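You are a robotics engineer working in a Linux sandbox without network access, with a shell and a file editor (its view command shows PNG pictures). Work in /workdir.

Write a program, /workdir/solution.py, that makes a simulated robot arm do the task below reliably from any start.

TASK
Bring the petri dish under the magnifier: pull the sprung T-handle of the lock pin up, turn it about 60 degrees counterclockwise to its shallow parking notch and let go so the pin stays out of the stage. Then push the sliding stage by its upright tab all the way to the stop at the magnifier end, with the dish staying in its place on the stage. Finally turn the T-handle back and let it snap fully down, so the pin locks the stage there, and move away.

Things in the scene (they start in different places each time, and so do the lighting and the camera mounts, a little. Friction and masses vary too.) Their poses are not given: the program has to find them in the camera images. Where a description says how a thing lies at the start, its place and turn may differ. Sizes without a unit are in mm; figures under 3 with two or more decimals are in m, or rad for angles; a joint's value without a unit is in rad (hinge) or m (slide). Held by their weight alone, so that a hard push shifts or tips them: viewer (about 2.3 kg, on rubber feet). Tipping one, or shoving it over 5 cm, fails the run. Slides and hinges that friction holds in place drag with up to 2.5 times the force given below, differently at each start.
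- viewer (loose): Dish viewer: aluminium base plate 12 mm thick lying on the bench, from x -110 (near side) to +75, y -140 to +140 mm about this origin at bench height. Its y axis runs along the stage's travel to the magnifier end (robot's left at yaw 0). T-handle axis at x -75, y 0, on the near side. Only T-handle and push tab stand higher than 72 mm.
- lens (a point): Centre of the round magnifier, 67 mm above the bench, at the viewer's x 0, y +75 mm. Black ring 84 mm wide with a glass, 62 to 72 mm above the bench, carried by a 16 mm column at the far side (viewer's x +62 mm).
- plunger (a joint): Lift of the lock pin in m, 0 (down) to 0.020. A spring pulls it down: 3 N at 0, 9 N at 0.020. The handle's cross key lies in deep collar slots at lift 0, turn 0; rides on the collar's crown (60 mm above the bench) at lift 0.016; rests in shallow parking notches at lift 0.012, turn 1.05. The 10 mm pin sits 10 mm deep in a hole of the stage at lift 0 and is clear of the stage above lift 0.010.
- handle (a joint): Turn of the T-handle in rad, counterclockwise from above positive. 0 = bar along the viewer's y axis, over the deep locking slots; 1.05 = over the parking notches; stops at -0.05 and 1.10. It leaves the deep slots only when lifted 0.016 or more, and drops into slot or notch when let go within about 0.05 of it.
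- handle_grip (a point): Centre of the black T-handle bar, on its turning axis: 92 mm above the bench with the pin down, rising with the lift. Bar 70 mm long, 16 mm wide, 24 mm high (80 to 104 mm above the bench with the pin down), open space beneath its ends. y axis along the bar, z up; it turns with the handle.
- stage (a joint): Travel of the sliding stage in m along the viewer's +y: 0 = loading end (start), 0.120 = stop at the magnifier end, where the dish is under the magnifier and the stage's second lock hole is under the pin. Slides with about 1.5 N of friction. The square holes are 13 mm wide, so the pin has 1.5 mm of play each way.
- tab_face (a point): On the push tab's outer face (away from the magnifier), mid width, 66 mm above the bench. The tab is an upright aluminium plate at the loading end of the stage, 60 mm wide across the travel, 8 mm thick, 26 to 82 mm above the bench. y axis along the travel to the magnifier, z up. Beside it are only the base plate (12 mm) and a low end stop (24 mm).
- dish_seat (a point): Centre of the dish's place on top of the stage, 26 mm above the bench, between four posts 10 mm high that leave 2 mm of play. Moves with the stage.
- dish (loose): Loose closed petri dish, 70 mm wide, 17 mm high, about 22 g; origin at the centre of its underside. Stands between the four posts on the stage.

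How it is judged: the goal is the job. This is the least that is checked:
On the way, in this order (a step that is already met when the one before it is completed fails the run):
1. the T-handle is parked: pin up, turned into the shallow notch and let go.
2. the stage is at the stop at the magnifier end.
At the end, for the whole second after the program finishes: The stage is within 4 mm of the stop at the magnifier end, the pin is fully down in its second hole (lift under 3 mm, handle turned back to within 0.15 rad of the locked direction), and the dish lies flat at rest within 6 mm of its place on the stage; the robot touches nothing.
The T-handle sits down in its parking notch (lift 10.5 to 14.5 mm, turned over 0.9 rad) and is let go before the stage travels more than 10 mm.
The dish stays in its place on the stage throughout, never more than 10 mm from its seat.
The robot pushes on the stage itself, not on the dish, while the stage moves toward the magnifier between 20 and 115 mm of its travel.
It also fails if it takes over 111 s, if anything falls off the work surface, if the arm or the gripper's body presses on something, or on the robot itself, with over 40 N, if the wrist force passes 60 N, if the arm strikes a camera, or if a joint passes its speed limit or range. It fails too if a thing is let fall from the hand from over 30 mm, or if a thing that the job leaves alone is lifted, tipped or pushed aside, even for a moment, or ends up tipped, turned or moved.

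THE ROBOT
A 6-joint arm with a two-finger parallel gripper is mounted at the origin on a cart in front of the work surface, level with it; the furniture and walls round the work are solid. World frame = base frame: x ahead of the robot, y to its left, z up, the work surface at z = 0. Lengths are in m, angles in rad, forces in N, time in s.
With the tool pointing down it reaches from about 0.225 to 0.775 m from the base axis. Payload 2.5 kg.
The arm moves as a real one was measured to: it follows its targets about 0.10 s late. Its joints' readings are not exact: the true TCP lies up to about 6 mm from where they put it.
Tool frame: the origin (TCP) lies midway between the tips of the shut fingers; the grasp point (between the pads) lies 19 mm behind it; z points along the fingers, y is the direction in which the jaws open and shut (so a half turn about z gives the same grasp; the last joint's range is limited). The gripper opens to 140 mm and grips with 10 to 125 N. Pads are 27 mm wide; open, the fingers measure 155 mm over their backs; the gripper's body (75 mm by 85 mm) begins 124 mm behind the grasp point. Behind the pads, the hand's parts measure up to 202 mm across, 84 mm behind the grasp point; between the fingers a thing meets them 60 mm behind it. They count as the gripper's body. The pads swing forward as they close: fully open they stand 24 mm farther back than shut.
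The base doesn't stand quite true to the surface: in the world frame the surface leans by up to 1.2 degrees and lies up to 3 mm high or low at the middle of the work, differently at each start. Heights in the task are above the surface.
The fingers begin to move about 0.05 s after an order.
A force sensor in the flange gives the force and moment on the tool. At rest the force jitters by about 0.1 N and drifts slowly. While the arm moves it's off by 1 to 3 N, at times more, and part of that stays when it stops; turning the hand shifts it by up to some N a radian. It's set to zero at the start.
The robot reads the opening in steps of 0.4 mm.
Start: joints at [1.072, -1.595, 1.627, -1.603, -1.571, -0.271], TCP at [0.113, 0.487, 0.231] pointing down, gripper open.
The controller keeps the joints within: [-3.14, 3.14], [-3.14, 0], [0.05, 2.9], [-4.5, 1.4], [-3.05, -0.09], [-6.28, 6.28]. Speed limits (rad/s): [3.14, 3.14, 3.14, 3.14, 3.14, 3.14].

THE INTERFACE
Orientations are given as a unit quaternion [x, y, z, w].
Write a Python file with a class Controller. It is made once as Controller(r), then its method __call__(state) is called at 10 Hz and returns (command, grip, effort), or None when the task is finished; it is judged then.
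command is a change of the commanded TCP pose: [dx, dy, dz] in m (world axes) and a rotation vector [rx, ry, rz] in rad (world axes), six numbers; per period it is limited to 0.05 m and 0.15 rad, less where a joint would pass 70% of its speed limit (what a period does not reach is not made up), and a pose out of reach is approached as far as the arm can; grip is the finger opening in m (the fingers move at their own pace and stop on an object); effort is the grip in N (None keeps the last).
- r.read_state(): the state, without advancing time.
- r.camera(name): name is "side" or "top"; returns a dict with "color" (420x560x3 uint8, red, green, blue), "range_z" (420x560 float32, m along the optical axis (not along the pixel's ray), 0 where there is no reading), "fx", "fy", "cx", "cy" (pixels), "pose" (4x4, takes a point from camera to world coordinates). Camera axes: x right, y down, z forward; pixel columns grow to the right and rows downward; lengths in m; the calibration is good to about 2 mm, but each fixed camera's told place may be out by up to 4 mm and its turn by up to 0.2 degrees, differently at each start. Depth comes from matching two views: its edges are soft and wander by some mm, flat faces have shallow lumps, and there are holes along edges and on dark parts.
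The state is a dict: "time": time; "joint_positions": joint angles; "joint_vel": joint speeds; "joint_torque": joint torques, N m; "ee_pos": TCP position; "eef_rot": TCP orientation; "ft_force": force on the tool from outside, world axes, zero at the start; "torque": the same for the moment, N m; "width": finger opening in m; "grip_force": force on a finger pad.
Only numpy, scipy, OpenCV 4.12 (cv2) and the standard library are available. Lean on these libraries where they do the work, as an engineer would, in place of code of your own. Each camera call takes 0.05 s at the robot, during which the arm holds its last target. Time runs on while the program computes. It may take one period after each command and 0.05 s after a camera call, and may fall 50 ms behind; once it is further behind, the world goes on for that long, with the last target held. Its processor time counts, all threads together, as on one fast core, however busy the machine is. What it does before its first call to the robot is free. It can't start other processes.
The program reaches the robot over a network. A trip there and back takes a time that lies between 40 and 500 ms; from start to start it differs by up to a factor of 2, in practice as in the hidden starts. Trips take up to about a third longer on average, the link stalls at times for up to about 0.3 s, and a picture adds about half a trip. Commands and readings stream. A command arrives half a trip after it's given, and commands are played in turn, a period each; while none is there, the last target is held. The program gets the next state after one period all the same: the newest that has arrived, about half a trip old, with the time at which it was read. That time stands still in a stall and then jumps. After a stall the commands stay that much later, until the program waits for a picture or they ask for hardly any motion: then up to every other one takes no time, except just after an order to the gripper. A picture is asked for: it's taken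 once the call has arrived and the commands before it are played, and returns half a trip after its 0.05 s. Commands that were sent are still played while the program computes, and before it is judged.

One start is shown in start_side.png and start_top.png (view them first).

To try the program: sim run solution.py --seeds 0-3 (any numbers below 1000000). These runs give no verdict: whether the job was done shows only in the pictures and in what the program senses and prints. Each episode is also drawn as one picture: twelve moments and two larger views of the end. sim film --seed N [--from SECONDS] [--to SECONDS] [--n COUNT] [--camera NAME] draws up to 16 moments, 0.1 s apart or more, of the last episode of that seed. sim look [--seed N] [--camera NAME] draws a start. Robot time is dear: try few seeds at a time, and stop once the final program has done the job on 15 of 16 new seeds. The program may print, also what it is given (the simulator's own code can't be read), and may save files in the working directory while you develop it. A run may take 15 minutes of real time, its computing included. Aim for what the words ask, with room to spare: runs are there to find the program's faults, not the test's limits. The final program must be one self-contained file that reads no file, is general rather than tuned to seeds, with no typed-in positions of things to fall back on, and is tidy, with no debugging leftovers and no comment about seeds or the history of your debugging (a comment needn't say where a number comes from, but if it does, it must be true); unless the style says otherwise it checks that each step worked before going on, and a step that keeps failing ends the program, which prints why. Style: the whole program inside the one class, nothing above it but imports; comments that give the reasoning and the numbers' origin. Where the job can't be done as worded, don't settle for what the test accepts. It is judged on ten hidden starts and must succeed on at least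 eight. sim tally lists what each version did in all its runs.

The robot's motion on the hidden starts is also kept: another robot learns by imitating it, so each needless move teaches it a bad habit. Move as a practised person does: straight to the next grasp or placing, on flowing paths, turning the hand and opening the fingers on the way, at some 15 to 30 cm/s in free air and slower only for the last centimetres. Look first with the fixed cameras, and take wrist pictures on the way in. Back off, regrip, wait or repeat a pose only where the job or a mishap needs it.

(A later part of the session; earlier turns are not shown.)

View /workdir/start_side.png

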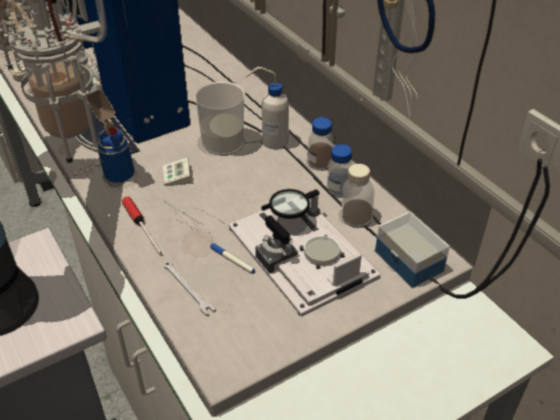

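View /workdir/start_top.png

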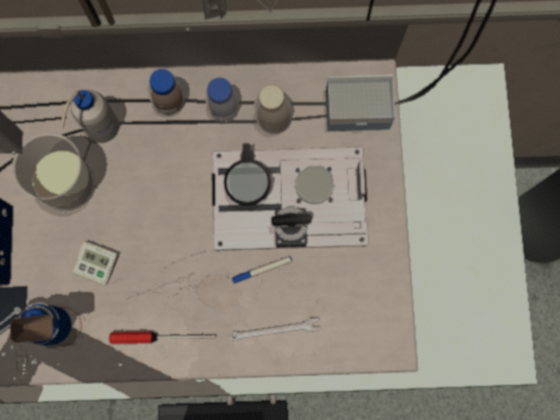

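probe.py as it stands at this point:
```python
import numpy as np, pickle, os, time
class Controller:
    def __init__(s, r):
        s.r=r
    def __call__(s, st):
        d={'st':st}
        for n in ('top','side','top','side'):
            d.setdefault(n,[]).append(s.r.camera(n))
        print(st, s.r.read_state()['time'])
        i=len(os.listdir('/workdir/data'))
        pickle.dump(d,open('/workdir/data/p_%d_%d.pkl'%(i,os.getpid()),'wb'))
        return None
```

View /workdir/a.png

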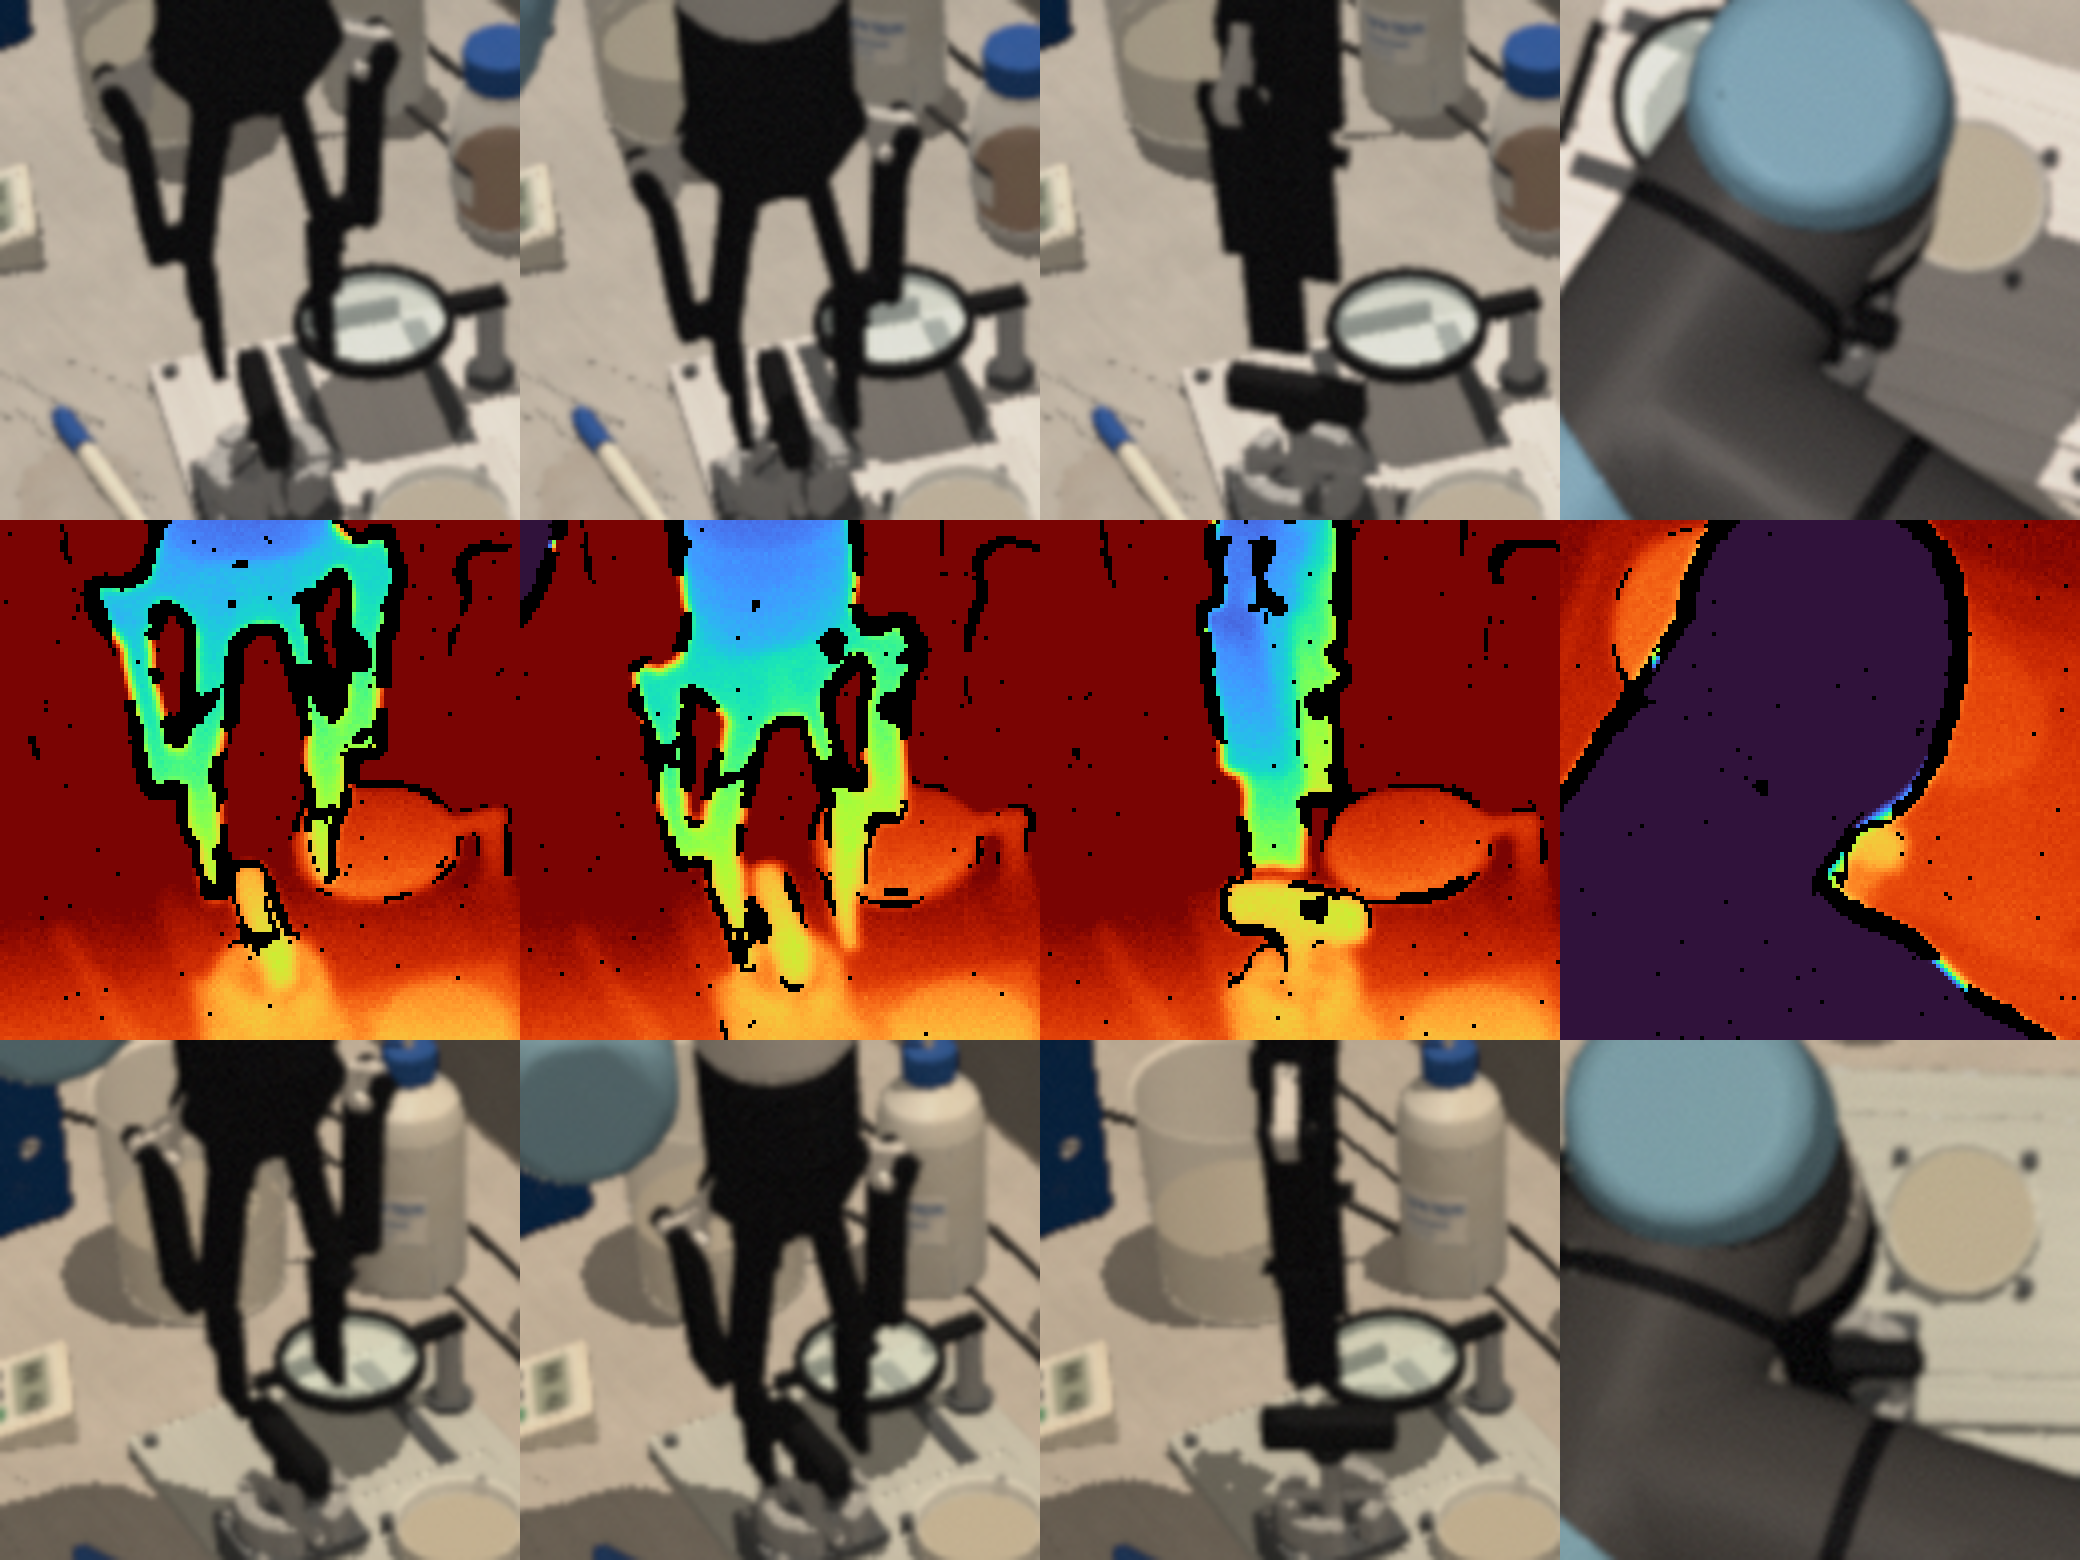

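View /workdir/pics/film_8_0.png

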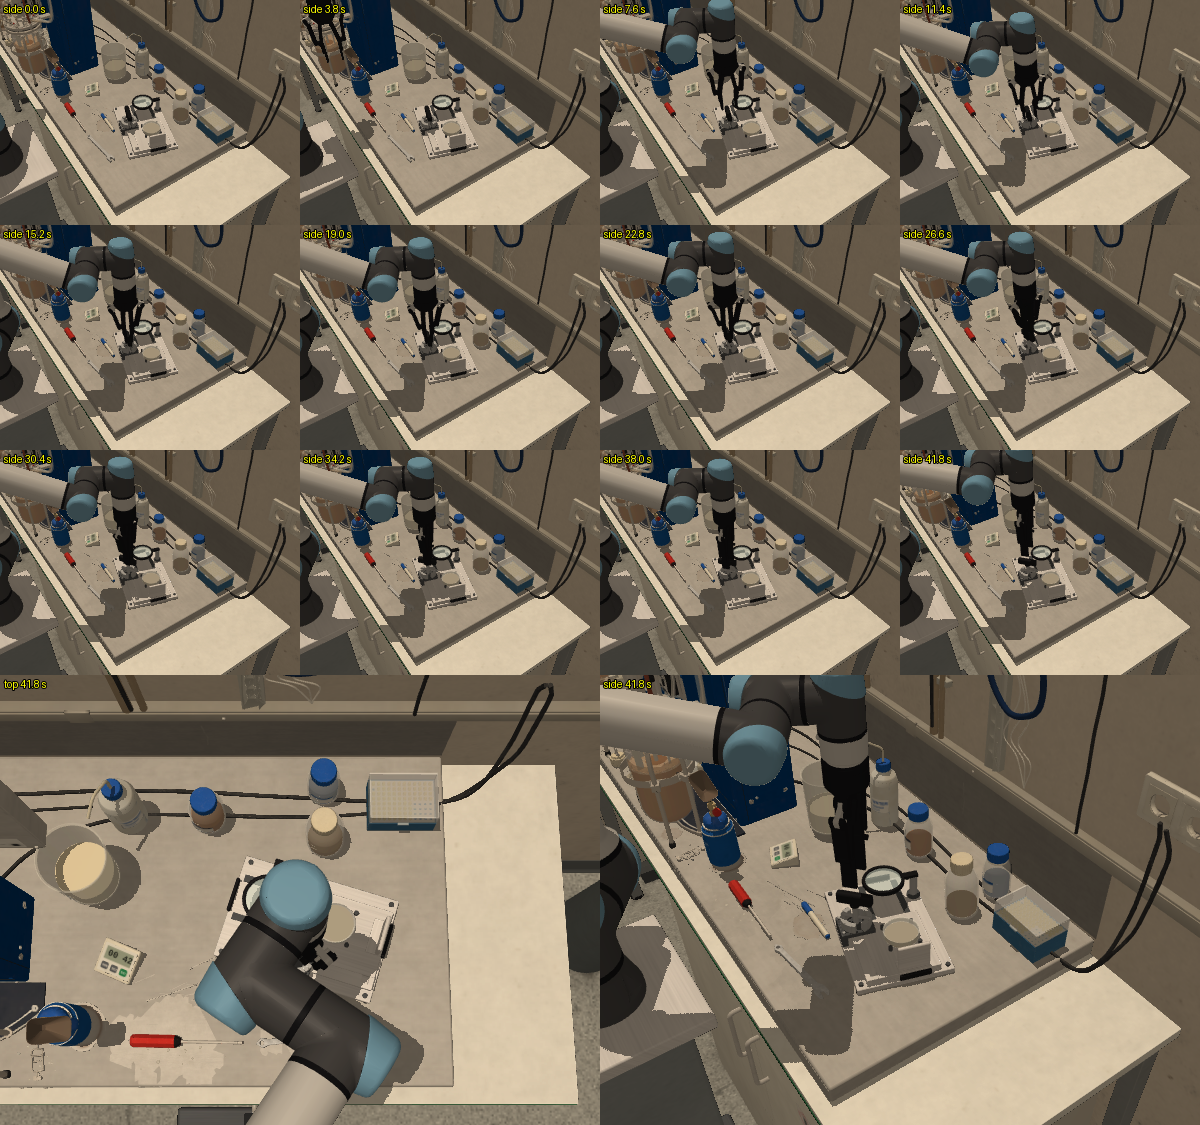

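```bash
cd /workdir; cat > solution.py <<'E'
import cv2
import numpy as np
from scipy.interpolate import BSpline
from scipy.optimize import least_squares
from scipy.spatial.transform import Rotation
from scipy.special import expit


class Controller:
    """Parks the lock pin, pushes the stage under the magnifier and locks it there.

    The top camera finds the viewer. Cameras and arm together can be wrong by some 10 mm, and
    with the pin pulled up the viewer creeps under about 5 N from the side, so the rest is done
    by feel: the hand centres itself on the bar as it shuts, learns the pin's true axis as it
    turns, and the tab and the second grasp are placed from that axis.

    The job is a generator that yields one command per period. Poses are kept in the viewer's
    frame, as x, y, z of the TCP and a rotation vector from "fingers down, jaws across the
    locked bar"; the last entry is thus the turn of a handle held in the hand. Units: m, rad, N.
    """

    class Fault(Exception):
        """A step did not work; the text says why."""

    PERIOD = 0.1
    ATTEMPTS = 3                # three whole attempts fit in the 111 s

    # The viewer, from the task's description.
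    AXIS = np.array([-0.075, 0.0])
    BAR_WIDTH = 0.016
    TRAVEL = 0.120
    LOCKED = (0.0, 0.0)         # where the handle can rest: (turn, lift)
    PARKED = (1.05, 0.012)
    ON_STAGE = (0.0, 0.010)     # in the deep slots, but the pin has missed its hole
    TAB_Y = -0.130              # the tab's outer face at the loading end, measured in depth images

    # Fingertip heights above the bench, each with room for 10 mm of error.
    GRASP_Z = 0.080             # level with the locked bar's underside, 20 mm over the collar
    PUSH_Z = 0.060              # 22 mm below the tab's top, 36 mm over the end stop
    CLEAR_Z = 0.135             # 19 mm over the parked bar, the viewer's highest part
    # The key needs a lift of 16 mm and the pin ends at 20; arm and pads give 1 mm under the spring.
    TURN_LIFT = 0.019

    # The hand, measured in trials with the bar and the tab.
    LEVER = 0.365               # moment read per newton of side force at the pads
    STIFFNESS = np.array([6000.0, 5000.0])  # N/m from read TCP to bar: across it, along it
    SAG = 6e-5                  # m/N that the TCP gives towards the base under a downward pull
    FINGER_BACK = 0.0085        # from the TCP to where a shut finger's back meets the tab
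    HAND_DOWN = Rotation.from_matrix([[0, 1, 0], [1, 0, 0], [0, 0, -1]])

    def __init__(self, r):
        self.robot = r
        self.state = None
        self.sent = None                    # commanded TCP position and rotation, world frame
        self.opening, self.effort = None, 10.0
        self.origin = self.frame = None     # the viewer's pose in the world
        self.handle = self.LOCKED
        self.felt_offset = None             # the pin's axis as felt, less the axis as seen
        self.script = self._job()

    def __call__(self, state):
        self.state = state
        return next(self.script, None)

    # ------------------------------------------------------------------ the job

    def _job(self):
        self.sent = np.array(self.state["ee_pos"]), Rotation.from_quat(self.state["eef_rot"])
        self.opening = self.state["width"]
        for attempt in range(1, self.ATTEMPTS + 1):
            try:
                self._locate()
                route = self._route_in()
                if self.handle != self.PARKED:
                    yield from self._move_handle(route, self.PARKED)
                    route = self._route_off_handle()
                yield from self._push_stage(route)
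                yield from self._move_handle(self._route_off_tab(), self.LOCKED)
                yield from self._leave()
                return
            except self.Fault as fault:
                print(f"attempt {attempt} failed: {fault}")
                yield from self._withdraw()
        print("giving up: the job is not done")

    def _move_handle(self, route, goal):
        """Takes the bar, pulls it up, turns it over the goal, guides it in and lets go."""
        turn, lift = self.handle
        # Before the axis has been felt, leave 14 mm each side of the bar; afterwards 9 mm.
        first = self.felt_offset is None
        opening = 0.044 if first else 0.034
        x, y = self._axis()
        yield from self._travel(route + [
            self._point(x, y, self.CLEAR_Z + 0.035, turn, opening, 0.25),
            self._point(x, y, self.CLEAR_Z - 0.005, turn, opening, 0.15),
            self._point(x, y, self.GRASP_Z + lift, turn, opening, 0.06)])
        yield from self._grasp(closing_speed=0.013 if first else 0.035)
        self._start_tracking(spread=0.004 if first else 0.001)

        # The key rides on the crown at 16 mm and the pin meets the stage at 10 mm. If the spring
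        # still pulls 2 mm below that, the key is in its notch, or the pin in its hole.
        test_lift = 0.014 if goal == self.PARKED else 0.008
        try:
            yield from self._carry(turn, self.TURN_LIFT, watch=self._check_carry)
            yield from self._carry(goal[0], self.TURN_LIFT, first, self._check_carry)
            yield from self._carry(goal[0], test_lift)
            yield from self._catch_up()
            pull = self._pull()
            if pull < 2.0:  # the spring gives 7 N or 5 N here; a blocked handle pushes back
                raise self.Fault("the handle would not drop into its notch or hole")
        except self.Fault:
            # Put the handle back where it was taken, so that it rests in a known place.
            yield from self._carry(self._pose()[5], self.TURN_LIFT)
            yield from self._carry(turn, self.TURN_LIFT)
            yield from self._carry(turn, lift + 0.002)
            yield from self._release()
            raise
        self.felt_offset = self.estimate[:2] - self.AXIS
        self.handle = goal
        yield from self._release()
        print(f"handle let go at turn {goal[0]:.2f}, spring still pulling {pull:.1f} N")

    def _grasp(self, closing_speed):
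        """Shuts the fingers lightly, moving the hand to the bar's middle if one touches first."""
        self.rest_moment = np.array(self.state["torque"])
        self.rest_force = np.array(self.state["ft_force"])
        pose = self._pose()
        jaw = self._plane_rotation(pose[5])[:, 0]
        middle = pose[:2] @ jaw
        for _ in range(60):
            width, force = self.state["width"], self._side_force() @ jaw
            if self.state["grip_force"] > 0 and abs(force) > 0.7:
                # The touching finger tells where the bar is, however old the reading.
                gap = max(width - self.BAR_WIDTH - 0.001, 0.0) / 2
                middle = self._read_pose()[:2] @ jaw + force / self.STIFFNESS[0] + np.sign(force) * gap
            shift = middle - pose[:2] @ jaw
            if abs(width - self.BAR_WIDTH) < 0.003 and self.state["grip_force"] > 8 and abs(force) < 4:
                self.effort = 20.0          # ample for the spring's 9 N
                return
            if width < self.BAR_WIDTH / 2:
                break
            pose[:2] += jaw * np.clip(shift, -0.002, 0.002)
            self.opening = max(self.opening - closing_speed * self.PERIOD, 0.0)
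            yield self._command(pose)
        yield from self._release()
        raise self.Fault(f"no hold on the bar, the fingers stopped at {width * 1000:.0f} mm")

    def _release(self):
        self.opening, self.effort = 0.034, 10.0
        for _ in range(2):                  # the pads are well clear of the bar after 0.2 s
            yield self._command(self._pose())

    def _push_stage(self, route):
        """Pushes the tab with the back of the shut fingers until the stop is felt."""
        # Jaws along the travel: the hand's narrow side then passes the parked handle.
        turn = np.pi / 2
        x, y = self._axis() - self.AXIS
        touch = y + self.TAB_Y - self.FINGER_BACK
        end = touch + self.TRAVEL
        drag = []

        def push_force():
            return -self._side_force()[1]

        def watch():
            read = self._read_pose()
            if read[2] > self.PUSH_Z + 0.02:
                self.rest_moment = np.array(self.state["torque"])
            elif push_force() > 10:         # the stage drags with under 4 N
                raise self.Fault("the stage is blocked")
            elif read[1] > touch + self.TRAVEL / 3:
                drag.append(push_force())

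        self.rest_moment = np.array(self.state["torque"])
        behind = touch - 0.018
        yield from self._travel(route + [
            self._point(x, behind, self.CLEAR_Z + 0.005, turn, 0, 0.25),
            self._point(x, behind, self.PUSH_Z + 0.030, turn, 0, 0.15),
            self._point(x, behind, self.PUSH_Z, turn, 0, 0.08),
            self._point(x, touch, self.PUSH_Z, turn, 0, 0.03),
            self._point(x, touch + 0.010, self.PUSH_Z, turn, 0, 0.04),
            self._point(x, touch + 0.030, self.PUSH_Z, turn, 0, 0.10),
            self._point(x, end - 0.025, self.PUSH_Z, turn, 0, 0.10),
            self._point(x, end - 0.001, self.PUSH_Z, turn, 0, 0.02)], watch)

        # Feel for the stop with the target never more than 2 mm ahead of where the hand was
        # last read. That bounds the force at about 7 N, however late the readings come.
        sliding = np.median(drag)
        pose = self._pose()
        for _ in range(50):
            reached = self._read_pose()[1]
            if push_force() > sliding + 2.5 and reached > end - 0.006:
                print(f"stage at its stop, {(reached - end) * 1000:+.1f} mm from the expected place")
                return
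            if reached > end + 0.008:
                break
            pose[1] += np.clip(reached + 0.002 - pose[1], 0.0, 0.0006)
            yield self._command(pose)
        raise self.Fault("the stage's stop was not felt where it should be")

    def _leave(self):
        """Moves away and checks that the bar stands as low as it did when locked at the start."""
        x, y = self._axis()
        yield from self._travel([
            self._point(x, y, self.CLEAR_Z, 0, self.opening, 0.15),
            self._point(x, y, self.CLEAR_Z + 0.04, 0, self.opening, 0.25),
            self._point(x - 0.06, y, self.CLEAR_Z + 0.08, 0, self.opening, 0.25)])
        rise = self._bar_height(self._cloud(self.robot.camera("side"))) - self.locked_height
        if rise > 0.005:                    # halfway to a pin that stands on the stage
            raise self.Fault(f"the handle stands {rise * 1000:.0f} mm high after locking")
        print(f"stage locked, handle {rise * 1000:+.1f} mm from its height at the start")

    def _withdraw(self):
        """After a fault, goes up and back to where the arm does not hide the viewer."""
        if self.origin is None:
            return
        if self._pose()[2] < self.CLEAR_Z:
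            route = self._route_off_tab() if self.opening == 0 else self._route_off_handle()
            yield from self._travel(route + [self._gate()])

    # ------------------------------------------------------------------ holding the handle

    def _start_tracking(self, spread):
        """Starts a Kalman filter for the pin's axis and the hand's offset from it.

        The jaws centre the hand across the bar, but along it the hand may sit `spread` off the
        axis, and must then go round the axis on a small arc. State: axis x, y in the viewer's
        frame; offset across and along the bar.
        """
        pose = self._pose()
        along = np.r_[self._plane_rotation(pose[5])[:, 1], 0.0, -1.0]
        self.estimate = np.r_[pose[:2], 0.0, 0.0]
        self.covariance = np.diag([5e-4, 5e-4, 2e-4, 0.0]) ** 2 + spread ** 2 * np.outer(along, along)
        self.grasp_turn = pose[5]

    def _track(self):
        """Updates the filter with the place where the hand would feel no side force.

        Pose and moment in a state belong to the same instant, so the network's delay cannot
        make this swing the way plain force feedback would.
        """
        read = self._read_pose()
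        hand = self._plane_rotation(read[5])
        relaxed = read[:2] + hand @ (hand.T @ self._side_force() / self.STIFFNESS)
        model = np.c_[np.eye(2), hand]
        self.covariance[:2, :2] += np.eye(2) * 4e-5 ** 2    # the viewer may creep
        gain = self.covariance @ model.T @ np.linalg.inv(
            model @ self.covariance @ model.T + np.eye(2) * 1.2e-4 ** 2)
        self.estimate += gain @ (relaxed - model @ self.estimate)
        self.covariance -= gain @ model @ self.covariance

    def _holding(self, turn, lift):
        """The command that holds the handle at this turn and lift without side force."""
        self._track()
        place = self.estimate[:2] + self._plane_rotation(turn) @ self.estimate[2:]
        outward = self.frame.inv().apply(self.sent[0])[:2]
        spring = 3.0 + 300.0 * lift
        carried = np.clip((lift - self.handle[1]) / 0.002, 0.0, 1.0) if turn == self.grasp_turn else 1.0
        place += outward / np.linalg.norm(outward) * self.SAG * spring * carried
        pose = self._pose()
        place = pose[:2] + np.clip(place - pose[:2], -0.001, 0.001)
        return self._command(np.r_[place, self.GRASP_Z + lift, 0.0, 0.0, turn])

    def _carry(self, turn, lift, probing=False, watch=None):
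        """Lifts, lowers or turns the held handle.

        A probing turn starts slowly, so that the filter has found the axis before an offset
        along the bar can build up force.
        """
        pose = self._pose()
        start, goal = np.array([pose[5], pose[2] - self.GRASP_Z]), np.array([turn, lift])
        share = np.linspace(0.0, 1.0, 100)
        angle, height = np.abs(goal - start)
        if angle > 1e-3:
            speed = np.interp(share * angle, [0.12, 0.45], [0.2 if probing else 0.8, 0.8])
            steps = self._pace(share * angle, speed, 2.0) / angle
        elif height > 1e-5:
            steps = self._pace(share * height, np.full(100, 0.035), 0.15) / height
        else:
            return
        for step in steps:
            if watch:
                watch()
            yield self._holding(*(start + step * (goal - start)))

    def _check_carry(self):
        if self._read_pose()[2] > self.GRASP_Z + 0.016 and self._pull() < 3.0:  # 8 N is due
            raise self.Fault("the handle did not come up with the hand")
        twist = self.frame.inv().apply(self.state["torque"] - self.rest_moment)[2]
        if abs(twist) > 0.45:               # a free handle takes under 0.2 N m, drift included
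            raise self.Fault("the handle does not turn")

    def _catch_up(self):
        """Keeps holding until the readings show the end of the lowering, or its being blocked."""
        pose = self._pose()
        for _ in range(15):
            if self._read_pose()[2] < pose[2] + 0.0003 or self._pull() < -5.0:
                return
            yield self._holding(pose[5], pose[2] - self.GRASP_Z)

    def _side_force(self):
        """Level force on the fingers, taken from the moment.

        The force reading itself drifts by up to 8 N over the handle's turn; the moment's drift
        is worth under 1 N.
        """
        moment = self.frame.inv().apply(self.state["torque"] - self.rest_moment)
        return np.array([-moment[1], moment[0]]) / self.LEVER

    def _pull(self):
        return -self.frame.inv().apply(self.state["ft_force"] - self.rest_force)[2]

    # ------------------------------------------------------------------ moving

    def _route_in(self):
        """From the start, beside tall equipment, along the aisle and in before the base."""
        position = self.sent[0]
        if np.linalg.norm(position - self._gate_position()) < 0.05:
            return []
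        aisle = np.array([position[0], position[1] / 2, self._gate_position()[2]])
        turn = self._pose()[5]
        return [self._point(*self._local(aisle), turn * 0.7, 0.044, 0.28), self._gate(turn * 0.3)]

    @staticmethod
    def _gate_position():
        # Just outside the arm's inner reach, and above the small things on the bench (0.24 m).
        return np.array([0.29, 0.05, 0.28])

    def _gate(self, turn=0.0):
        return self._point(*self._local(self._gate_position()), turn, 0.044, 0.28)

    def _route_off_handle(self):
        """Straight up until the fingers are past the bar; only then may they turn and shut."""
        x, y, _, _, _, turn = self._pose()
        return [self._point(x, y, self.CLEAR_Z - 0.012, turn, self.opening, 0.15),
                self._point(x, y, self.CLEAR_Z + 0.015, turn, self.opening, 0.25)]

    def _route_off_tab(self):
        """Back off the tab and up past its top; only then may the fingers turn and open."""
        x, y, z, _, _, turn = self._pose()
        return [self._point(x, y - 0.012, z + 0.004, turn, 0, 0.10),
                self._point(x, y - 0.012, self.CLEAR_Z - 0.030, turn, 0, 0.20),
                self._point(x, y - 0.006, self.CLEAR_Z + 0.025, turn, 0, 0.25)]

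    @staticmethod
    def _point(x, y, z, turn, opening, speed):
        return np.array([x, y, z, 0.0, 0.0, turn, opening, speed])

    def _travel(self, points, watch=None):
        """One flowing move: a quadratic B-spline that rounds off the corners between the points.

        Turn, finger opening and top speed are blended along it too.
        """
        points = np.array([np.r_[self._pose(), self.opening, points[0][7]], *points])
        knots = np.r_[0, 0, np.linspace(0, 1, len(points) - 1), 1, 1]
        path = BSpline(knots, points, 2)(np.linspace(0, 1, 500))
        distance = np.r_[0, np.cumsum(np.linalg.norm(np.diff(path[:, :3], axis=0), axis=1))]
        slope = np.gradient(path, distance, axis=0)
        bend = np.linalg.norm(np.gradient(slope[:, :3], distance, axis=0), axis=1)
        acceleration = 0.7                  # m/s^2, along the path and in its bends
        speed = np.minimum.reduce([
            path[:, 7],
            np.sqrt(acceleration / (bend + 1e-6)),
            1.1 / (np.abs(slope[:, 5]) + 1e-6)])    # rad/s, within the 0.15 rad per period
        for done in self._pace(distance, speed, acceleration):
            if watch:
                watch()
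            point = np.array([np.interp(done, distance, column) for column in path.T])
            self.opening = point[6]
            yield self._command(point[:6])

    def _pace(self, distance, top_speed, acceleration):
        """The distance covered after each period, from rest to rest within the given limits."""
        limit = np.r_[0.0, top_speed[1:-1], 0.0] ** 2
        gained = 2 * acceleration * distance
        speeding = gained + np.minimum.accumulate(limit - gained)
        braking = np.minimum.accumulate((limit + gained)[::-1])[::-1] - gained
        speed = np.sqrt(np.maximum(np.minimum(speeding, braking), 0.0))
        time = np.r_[0, np.cumsum(2 * np.diff(distance) / (speed[1:] + speed[:-1]))]
        periods = int(np.ceil(time[-1] / self.PERIOD))
        return np.interp(np.linspace(0, time[-1], periods + 1)[1:], time, distance)

    def _command(self, pose):
        position = self.origin + self.frame.apply(pose[:3])
        rotation = self.frame * Rotation.from_rotvec(pose[3:]) * self.HAND_DOWN
        change = np.r_[position - self.sent[0], (rotation * self.sent[1].inv()).as_rotvec()]
        self.sent = position, rotation
        return change, float(self.opening), self.effort

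    def _local(self, points):
        return self.frame.inv().apply(points - self.origin)

    def _local_pose(self, position, rotation):
        return np.r_[self._local(position), (self.frame.inv() * rotation * self.HAND_DOWN.inv()).as_rotvec()]

    def _pose(self):
        return self._local_pose(*self.sent)

    def _read_pose(self):
        return self._local_pose(self.state["ee_pos"], Rotation.from_quat(self.state["eef_rot"]))

    def _axis(self):
        return self.AXIS if self.felt_offset is None else self.AXIS + self.felt_offset

    @staticmethod
    def _plane_rotation(angle):
        return np.array([[np.cos(angle), -np.sin(angle)], [np.sin(angle), np.cos(angle)]])

    # ------------------------------------------------------------------ seeing

    def _locate(self):
        """Finds the bench and the viewer on it; after a fault also how the handle rests."""
        first = self.origin is None
        picture = self.robot.camera("top")
        top, side = self._cloud(picture), self._cloud(self.robot.camera("side"))
        bench, bench_side = self._bench(top), self._bench(side)
        eye = np.array(picture["pose"])[:3, 3]
        eye[2] -= bench @ [*eye[:2], 1.0]
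        top[:, 2] -= top[:, :2] @ bench[:2] + bench[2]

        guess = self._search(top)
        cases = [(0.0, self.LOCKED)] if first else [
            (travel, handle) for travel in (0.0, self.TRAVEL)
            for handle in (self.LOCKED, self.PARKED, self.ON_STAGE)]
        misfit, place, handle = min(((*self._fit(top, eye, guess, *case), case[1]) for case in cases),
                                    key=lambda result: result[0])
        if misfit > 0.005:                  # the right place leaves about 3 mm, mostly depth noise
            raise self.Fault("the viewer was not found in the top picture")

        # Each camera misjudges the bench's height by up to 6 mm, while it is known to lie
        # within about 3 mm of zero: so zero gets as much weight as both cameras together.
        bench = (bench + bench_side) / 2
        self.origin = np.r_[place[:2], bench @ [*place[:2], 1.0] / 2]
        tilt = Rotation.from_rotvec([bench[1], -bench[0], 0.0])
        self.frame = tilt * Rotation.from_rotvec([0.0, 0.0, place[2]])
        self.handle = handle
        if first:
            self.locked_height = self._bar_height(side)

    @staticmethod
    def _cloud(picture):
        """The picture's depth readings as points in the world."""
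        rows, columns = np.nonzero(picture["range_z"])
        depth = picture["range_z"][rows, columns]
        points = np.c_[(columns - picture["cx"]) / picture["fx"] * depth,
                       (rows - picture["cy"]) / picture["fy"] * depth, depth]
        pose = np.array(picture["pose"])
        return points @ pose[:3, :3].T + pose[:3, 3]

    @staticmethod
    def _bench(cloud):
        """The work surface within reach, as z = a x + b y + c, shedding what lies on it."""
        cloud = cloud[::7]
        cloud = cloud[(np.abs(cloud[:, 2]) < 0.025) & (cloud[:, 0] > 0.225)
                      & (np.hypot(cloud[:, 0], cloud[:, 1]) < 0.85)]
        terms = np.c_[cloud[:, :2], np.ones(len(cloud))]
        plane = np.array([0.0, 0.0, np.median(cloud[:, 2])])
        for band in (0.012, 0.008, 0.005, 0.004, 0.004):    # down to twice the depth noise
            on = np.abs(terms @ plane - cloud[:, 2]) < band
            plane = np.linalg.lstsq(terms[on], cloud[on, 2], rcond=None)[0]
        return plane

    def _layers(self, travel, handle):
        """The viewer as flat shapes from low to high: (height, signed distance to the outline).

        The outlines of stage, collar and lens arm were measured in depth images; the other
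        sizes are the task's.
        """
        def box(x, y, half_x, half_y, turn=0.0):
            return lambda p: (np.abs((p - (x, y)) @ self._plane_rotation(turn)) - (half_x, half_y)).max(axis=-1)

        def disc(x, y, radius):
            return lambda p: np.hypot(p[..., 0] - x, p[..., 1] - y) - radius

        bar = box(*self.AXIS, self.BAR_WIDTH / 2, 0.035, handle[0])
        return [(0.012, box(-0.0175, 0.0, 0.0925, 0.140)),                  # base plate
                (0.026, box(-0.020, travel - 0.0595, 0.070, 0.0745)),       # stage
                (0.043, disc(0.0, travel - 0.045, 0.035)),                  # dish
                (0.056, disc(*self.AXIS, 0.029)),                           # collar
                (0.072, disc(0.0, 0.075, 0.042)),                           # lens
                (0.072, box(0.055, 0.075, 0.015, 0.007)),                   # lens arm
                (0.082, box(0.0, travel + self.TAB_Y + 0.004, 0.030, 0.004)),   # tab
                (0.092 + handle[1], bar), (0.104 + handle[1], bar)]

    def _search(self, cloud):
        """Rough x, y and yaw of the viewer: the best match of its shape in a height map."""
        cell, corner, size = 0.005, np.array([0.1, -0.7]), (170, 280)   # covers the arm's reach
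        index = np.floor((cloud[:, :2] - corner) / cell).astype(int)
        inside = ((index >= 0) & (index < size)).all(axis=1)
        flat = np.ravel_multi_index(index[inside].T, size)
        total = np.bincount(flat, np.clip(cloud[inside, 2], 0.0, 0.12), np.prod(size))
        count = np.maximum(np.bincount(flat, None, np.prod(size)), 1)
        heights = (total / count).reshape(size).astype(np.float32)

        half = 38                           # cells: room for the plate at any yaw
        grid = np.stack(np.mgrid[-half:half + 1, -half:half + 1], axis=-1) * cell
        layers = self._layers(0.0, self.LOCKED)
        matches = []
        for yaw in np.radians(np.arange(-90, 91, 6)):       # the handle is on the near side
            local = grid @ self._plane_rotation(yaw)
            shape = np.zeros(grid.shape[:2], np.float32)
            for height, outline in layers:
                shape[outline(local) < 0] = height
            mask = (layers[0][1](local) < 0.010).astype(np.float32)
            error, _, (column, row), _ = cv2.minMaxLoc(
                cv2.matchTemplate(heights, shape, cv2.TM_SQDIFF, mask=mask))
            matches.append((error / mask.sum(), *(corner + (np.array([row, column]) + half + 0.5) * cell), yaw))
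        return np.array(min(matches)[1:])

    def _fit(self, cloud, eye, guess, travel, handle):
        """Refines x, y and yaw by comparing, ray by ray, the heights seen with the model's.

        Returns the mean misfit and the refined place.
        """
        layers = self._layers(travel, handle)
        cloud = cloud[np.hypot(*(cloud[:, :2] - guess[:2]).T) < 0.2][::2]
        cloud = cloud[layers[0][1]((cloud[:, :2] - guess[:2]) @ self._plane_rotation(guess[2])) < 0.012]
        rays = (cloud[:, :2] - eye[:2]) / (eye[2] - cloud[:, 2:])

        def misfit(place):
            expected = np.zeros(len(cloud))
            for height, outline in layers:
                hit = (eye[:2] + rays * (eye[2] - height) - place[:2]) @ self._plane_rotation(place[2])
                expected += (height - expected) * expit(-outline(hit) / 0.0013)     # soft edges
            return expected - cloud[:, 2]

        fit = least_squares(misfit, guess, loss="soft_l1", f_scale=0.004,
                            x_scale=[0.001, 0.001, 0.01], xtol=1e-4, ftol=1e-4)
        return np.abs(fit.fun).mean(), fit.x

    def _bar_height(self, cloud):
        """Height of the unturned bar's top in a side picture, to compare with another."""
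        local = self._local(cloud)
        near = (np.abs(local[:, :2] - self.AXIS) < (0.022, 0.050)).all(axis=1)
        heights = local[near & (local[:, 2] > 0.080) & (local[:, 2] < 0.135), 2]
        if len(heights) < 30:
            raise self.Fault("the side camera does not see the handle")
        return np.percentile(heights, 85)
E
cat > off.py <<'E'
import pickle,glob,time,numpy as np,os
os.environ['OMP_NUM_THREADS']='1'
from solution import Controller
np.set_printoptions(precision=4,suppress=True)
class R:
    def __init__(s,d,i):s.d=d;s.i=i
    def camera(s,n):return s.d[n][s.i]
for f in sorted(glob.glob('data/p_*')):
    d=pickle.load(open(f,'rb'))
    for i in(0,1):
        c=Controller(R(d,i));fit=c._fit
        def ff(*a):
            r=fit(*a);print('  guess',a[2],'misfit %.4f'%r[0],end=' ');return r
        c._fit=ff
        t=time.time();c._locate();print(c.origin,np.degrees(c.frame.as_rotvec()),'%.4f'%c.locked_height,'%.2fs'%(time.time()-t))
E
OMP_NUM_THREADS=1 python3 off.py
cat > mkdev.py <<'E'
import sys
# dev wrapper: solution + logging (+ optional injected code)
src=open('/workdir/solution.py').read().replace('class Controller:','class Base:')
src+='''
import pickle,os
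class Controller(Base):
    def __init__(s,r):
        s.log=[];s.pics=[];s.tag=''
        class P:
            def camera(_,n):
                c=r.camera(n);s.pics.append((n,c));return c
        super().__init__(P())
    def __call__(s,st):
        out=super().__call__(st)
        g=s.script;names=[]
        while g is not None and getattr(g,'gi_frame',None):names.append(g.gi_code.co_name);g=g.gi_yieldfrom
        if s.origin is not None:
            s.log.append(dict(t=st['time'],tag=names[-1] if names else '',cmd=s._pose(),read=s._read_pose(),F=s._side_force() if hasattr(s,'rest_moment') else np.zeros(2),
              pull=s._pull() if hasattr(s,'rest_force') else 0,tz=st['torque'][2],w=st['width'],o=s.opening,gf=st['grip_force'],est=getattr(s,'estimate',np.zeros(4)).copy(),world=s.sent[0]))
        if out is None:
            name='/workdir/data/d_%.0f_%.0f.pkl'%(s.origin[0]*1e3,-s.origin[1]*1e3);print(name,'yaw',np.degrees(s.frame.as_rotvec()[2]),'felt',s.felt_offset)
            pickle.dump((s.log,s.pics,s.origin,s.frame),open(name,'wb'))
        return out
'''+(open(sys.argv[1]).read() if len(sys.argv)>1 else '')
open('/workdir/dev.py','w').write(src)
E
cat > pl.py <<'E'
import pickle,sys,numpy as np
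np.set_printoptions(precision=1,suppress=True,linewidth=200,floatmode='fixed')
log=pickle.load(open(sys.argv[1],'rb'))[0];a,b,c=map(int,sys.argv[2:5])
for i,l in list(enumerate(log))[a:b:c]:
    print(i,l['tag'][1:6],'%.1f'%l['t'],l['cmd'][:3]*1e3,'%.2f'%l['cmd'][5],l['read'][:3]*1e3,'%.2f'%l['read'][5],'F',l['F'],'p %.1f tz %.2f o %.0f w %.1f g %.0f'%(l['pull'],l['tz'],l['o']*1e3,l['w']*1e3,l['gf']),l['est']*1e3 if l['tag'] in('_carry','_catch_up') else '')
E
```

```text
  guess [ 0.5875 -0.0325 -0.1047] misfit 0.0040 [ 0.5837 -0.0371 -0.0017] [-0.0319  0.9672 -2.9342] 0.0998 0.37s
  guess [ 0.5875 -0.0375 -0.1047] misfit 0.0040 [ 0.5842 -0.0365 -0.0018] [-0.0286  0.9728 -3.2396] 0.1003 0.31s
  guess [ 0.5225 -0.2175 -0.5236] misfit 0.0041 [ 0.517  -0.2147  0.0007] [  1.0217  -0.1384 -30.1831] 0.1045 0.31s
  guess [ 0.5225 -0.2125 -0.5236] misfit 0.0040 [ 0.5168 -0.2142  0.0006] [  1.0274  -0.124  -29.747 ] 0.1047 0.30s
  guess [ 0.5775 -0.2175 -0.4189] misfit 0.0041 [ 0.574  -0.2163 -0.0007] [  0.4748  -1.1341 -23.647 ] 0.1019 0.31s
  guess [ 0.5775 -0.2175 -0.4189] misfit 0.0039 [ 0.5746 -0.216  -0.0008] [  0.4481  -1.1059 -23.5378] 0.1019 0.31s
  guess [ 0.5325 -0.1575 -0.3142] misfit 0.0043 [ 0.5296 -0.1596  0.0009] [  0.6958   0.1812 -17.8505] 0.1026 0.34s
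  guess [ 0.5325 -0.1575 -0.3142] misfit 0.0042 [ 0.5304 -0.1588  0.0009] [  0.6707   0.2115 -17.8961] 0.1018 0.32s
  guess [ 0.4975 -0.0775 -0.1047] misfit 0.0039 [ 0.4962 -0.0788  0.0002] [-0.1192  0.8005 -4.1847] 0.1052 0.33s
  guess [ 0.4975 -0.0775 -0.1047] misfit 0.0038 [ 0.4956 -0.0786  0.0002] [-0.1283  0.7524 -4.0604] 0.1065 0.32s
  guess [ 0.5575 -0.1525 -0.4189] misfit 0.0039 [ 0.5516 -0.1548  0.    ] [  1.0801   0.2131 -23.48  ] 0.1088 0.32s
  guess [ 0.5525 -0.1525 -0.4189] misfit 0.0040 [ 0.5517 -0.1549  0.    ] [  1.069    0.2416 -23.3123] 0.1090 0.30s
```

```bash
cd /workdir; python3 - <<'E'
s=open('solution.py').read()
s=s.replace('''        self.handle = self.LOCKED
        self.felt''','''        self.handle = self.LOCKED
        self.locked_height = None           # the bar's top as the side camera saw it at the start
        self.felt''')
s=s.replace("first = self.origin is None","first = self.locked_height is None")
s=s.replace('''        if self.origin is None:
            return
        if self._pose()[2] < self.CLEAR_Z:
            route = self._route_off_tab() if self.opening == 0 else self._route_off_handle()
            yield from self._travel(route + [self._gate()])
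''','''        if self.locked_height is None or self._at_gate():
            return                          # only the looking failed; the arm is out of the way
        route = []
        if self._pose()[2] < self.CLEAR_Z:
            shut = self.opening < self.BAR_WIDTH
            route = self._route_off_tab() if shut else self._route_off_handle()
        yield from self._travel(route + [self._gate()])
''')
s=s.replace('''        position = self.sent[0]
        if np.linalg.norm(position - self._gate_position()) < 0.05:
            return []
        aisle = np.array([position[0], position[1] / 2, self._gate_position()[2]])
''','''        if self._at_gate():
            return []
        x, y, _ = self.sent[0]
        aisle = np.array([x, y / 2, self.GATE[2]])
''')
s=s.replace('''    @staticmethod
    def _gate_position():
        # Just outside the arm's inner reach, and above the small things on the bench (0.24 m).
        return np.array([0.29, 0.05, 0.28])

    def _gate(self, turn=0.0):
        return self._point(*self._local(self._gate_position()), turn, 0.044, 0.28)
''','''    def _gate(self, turn=0.0):
        return self._point(*self._local(self.GATE), turn, 0.044, 0.28)

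    def _at_gate(self):
        return np.linalg.norm(self.sent[0] - self.GATE) < 0.01
''')
s=s.replace('''    TURN_LIFT = 0.019
''','''    TURN_LIFT = 0.019
    # The way in over the bench, world frame: just outside the arm's inner reach, and higher than
    # the small things on the bench (up to 0.24 m in the depth images).
    GATE = np.array([0.29, 0.05, 0.28])
''')
s=s.replace("if misfit > 0.005:                  # the right place leaves about 3 mm","if misfit > 0.007:                  # the right place leaves about 4 mm")
open('solution.py','w').write(s)
E
python3 mkdev.py; sim run dev.py --seeds 0,7
```

```text
seed 0: ran (27.05 s, 0.28 s of it while the program computed)
  peaks (forces smoothed over 0.04 s; joint_speed as a share of its limit): {'wrist_N': 12.49, 'joint_speed': 0.4}
  printed:
    handle let go at turn 1.05, spring still pulling 8.1 N
    stage at its stop, +0.1 mm from the expected place
    handle let go at turn 0.00, spring still pulling 6.5 N
    stage locked, handle -1.3 mm from its height at the start
    /workdir/data/d_530_160.pkl yaw -17.850450662523528 felt [-0.00397851  0.00471063]
seed 7: ran (26.69 s, 0.28 s of it while the program computed)
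  peaks (forces smoothed over 0.04 s; joint_speed as a share of its limit): {'wrist_N': 11.25, 'joint_speed': 0.4}
  printed:
    handle let go at turn 1.05, spring still pulling 8.0 N
    stage at its stop, +0.0 mm from the expected place
    handle let go at turn 0.00, spring still pulling 5.7 N
    stage locked, handle -1.8 mm from its height at the start
    /workdir/data/d_555_138.pkl yaw -38.2699263302306 felt [-0.00414614  0.00282389]
seed 0 drawn, picture: /workdir/pics/film_10_0.png
seed 7 drawn, picture: /workdir/pics/film_10_7.png
2 run
```

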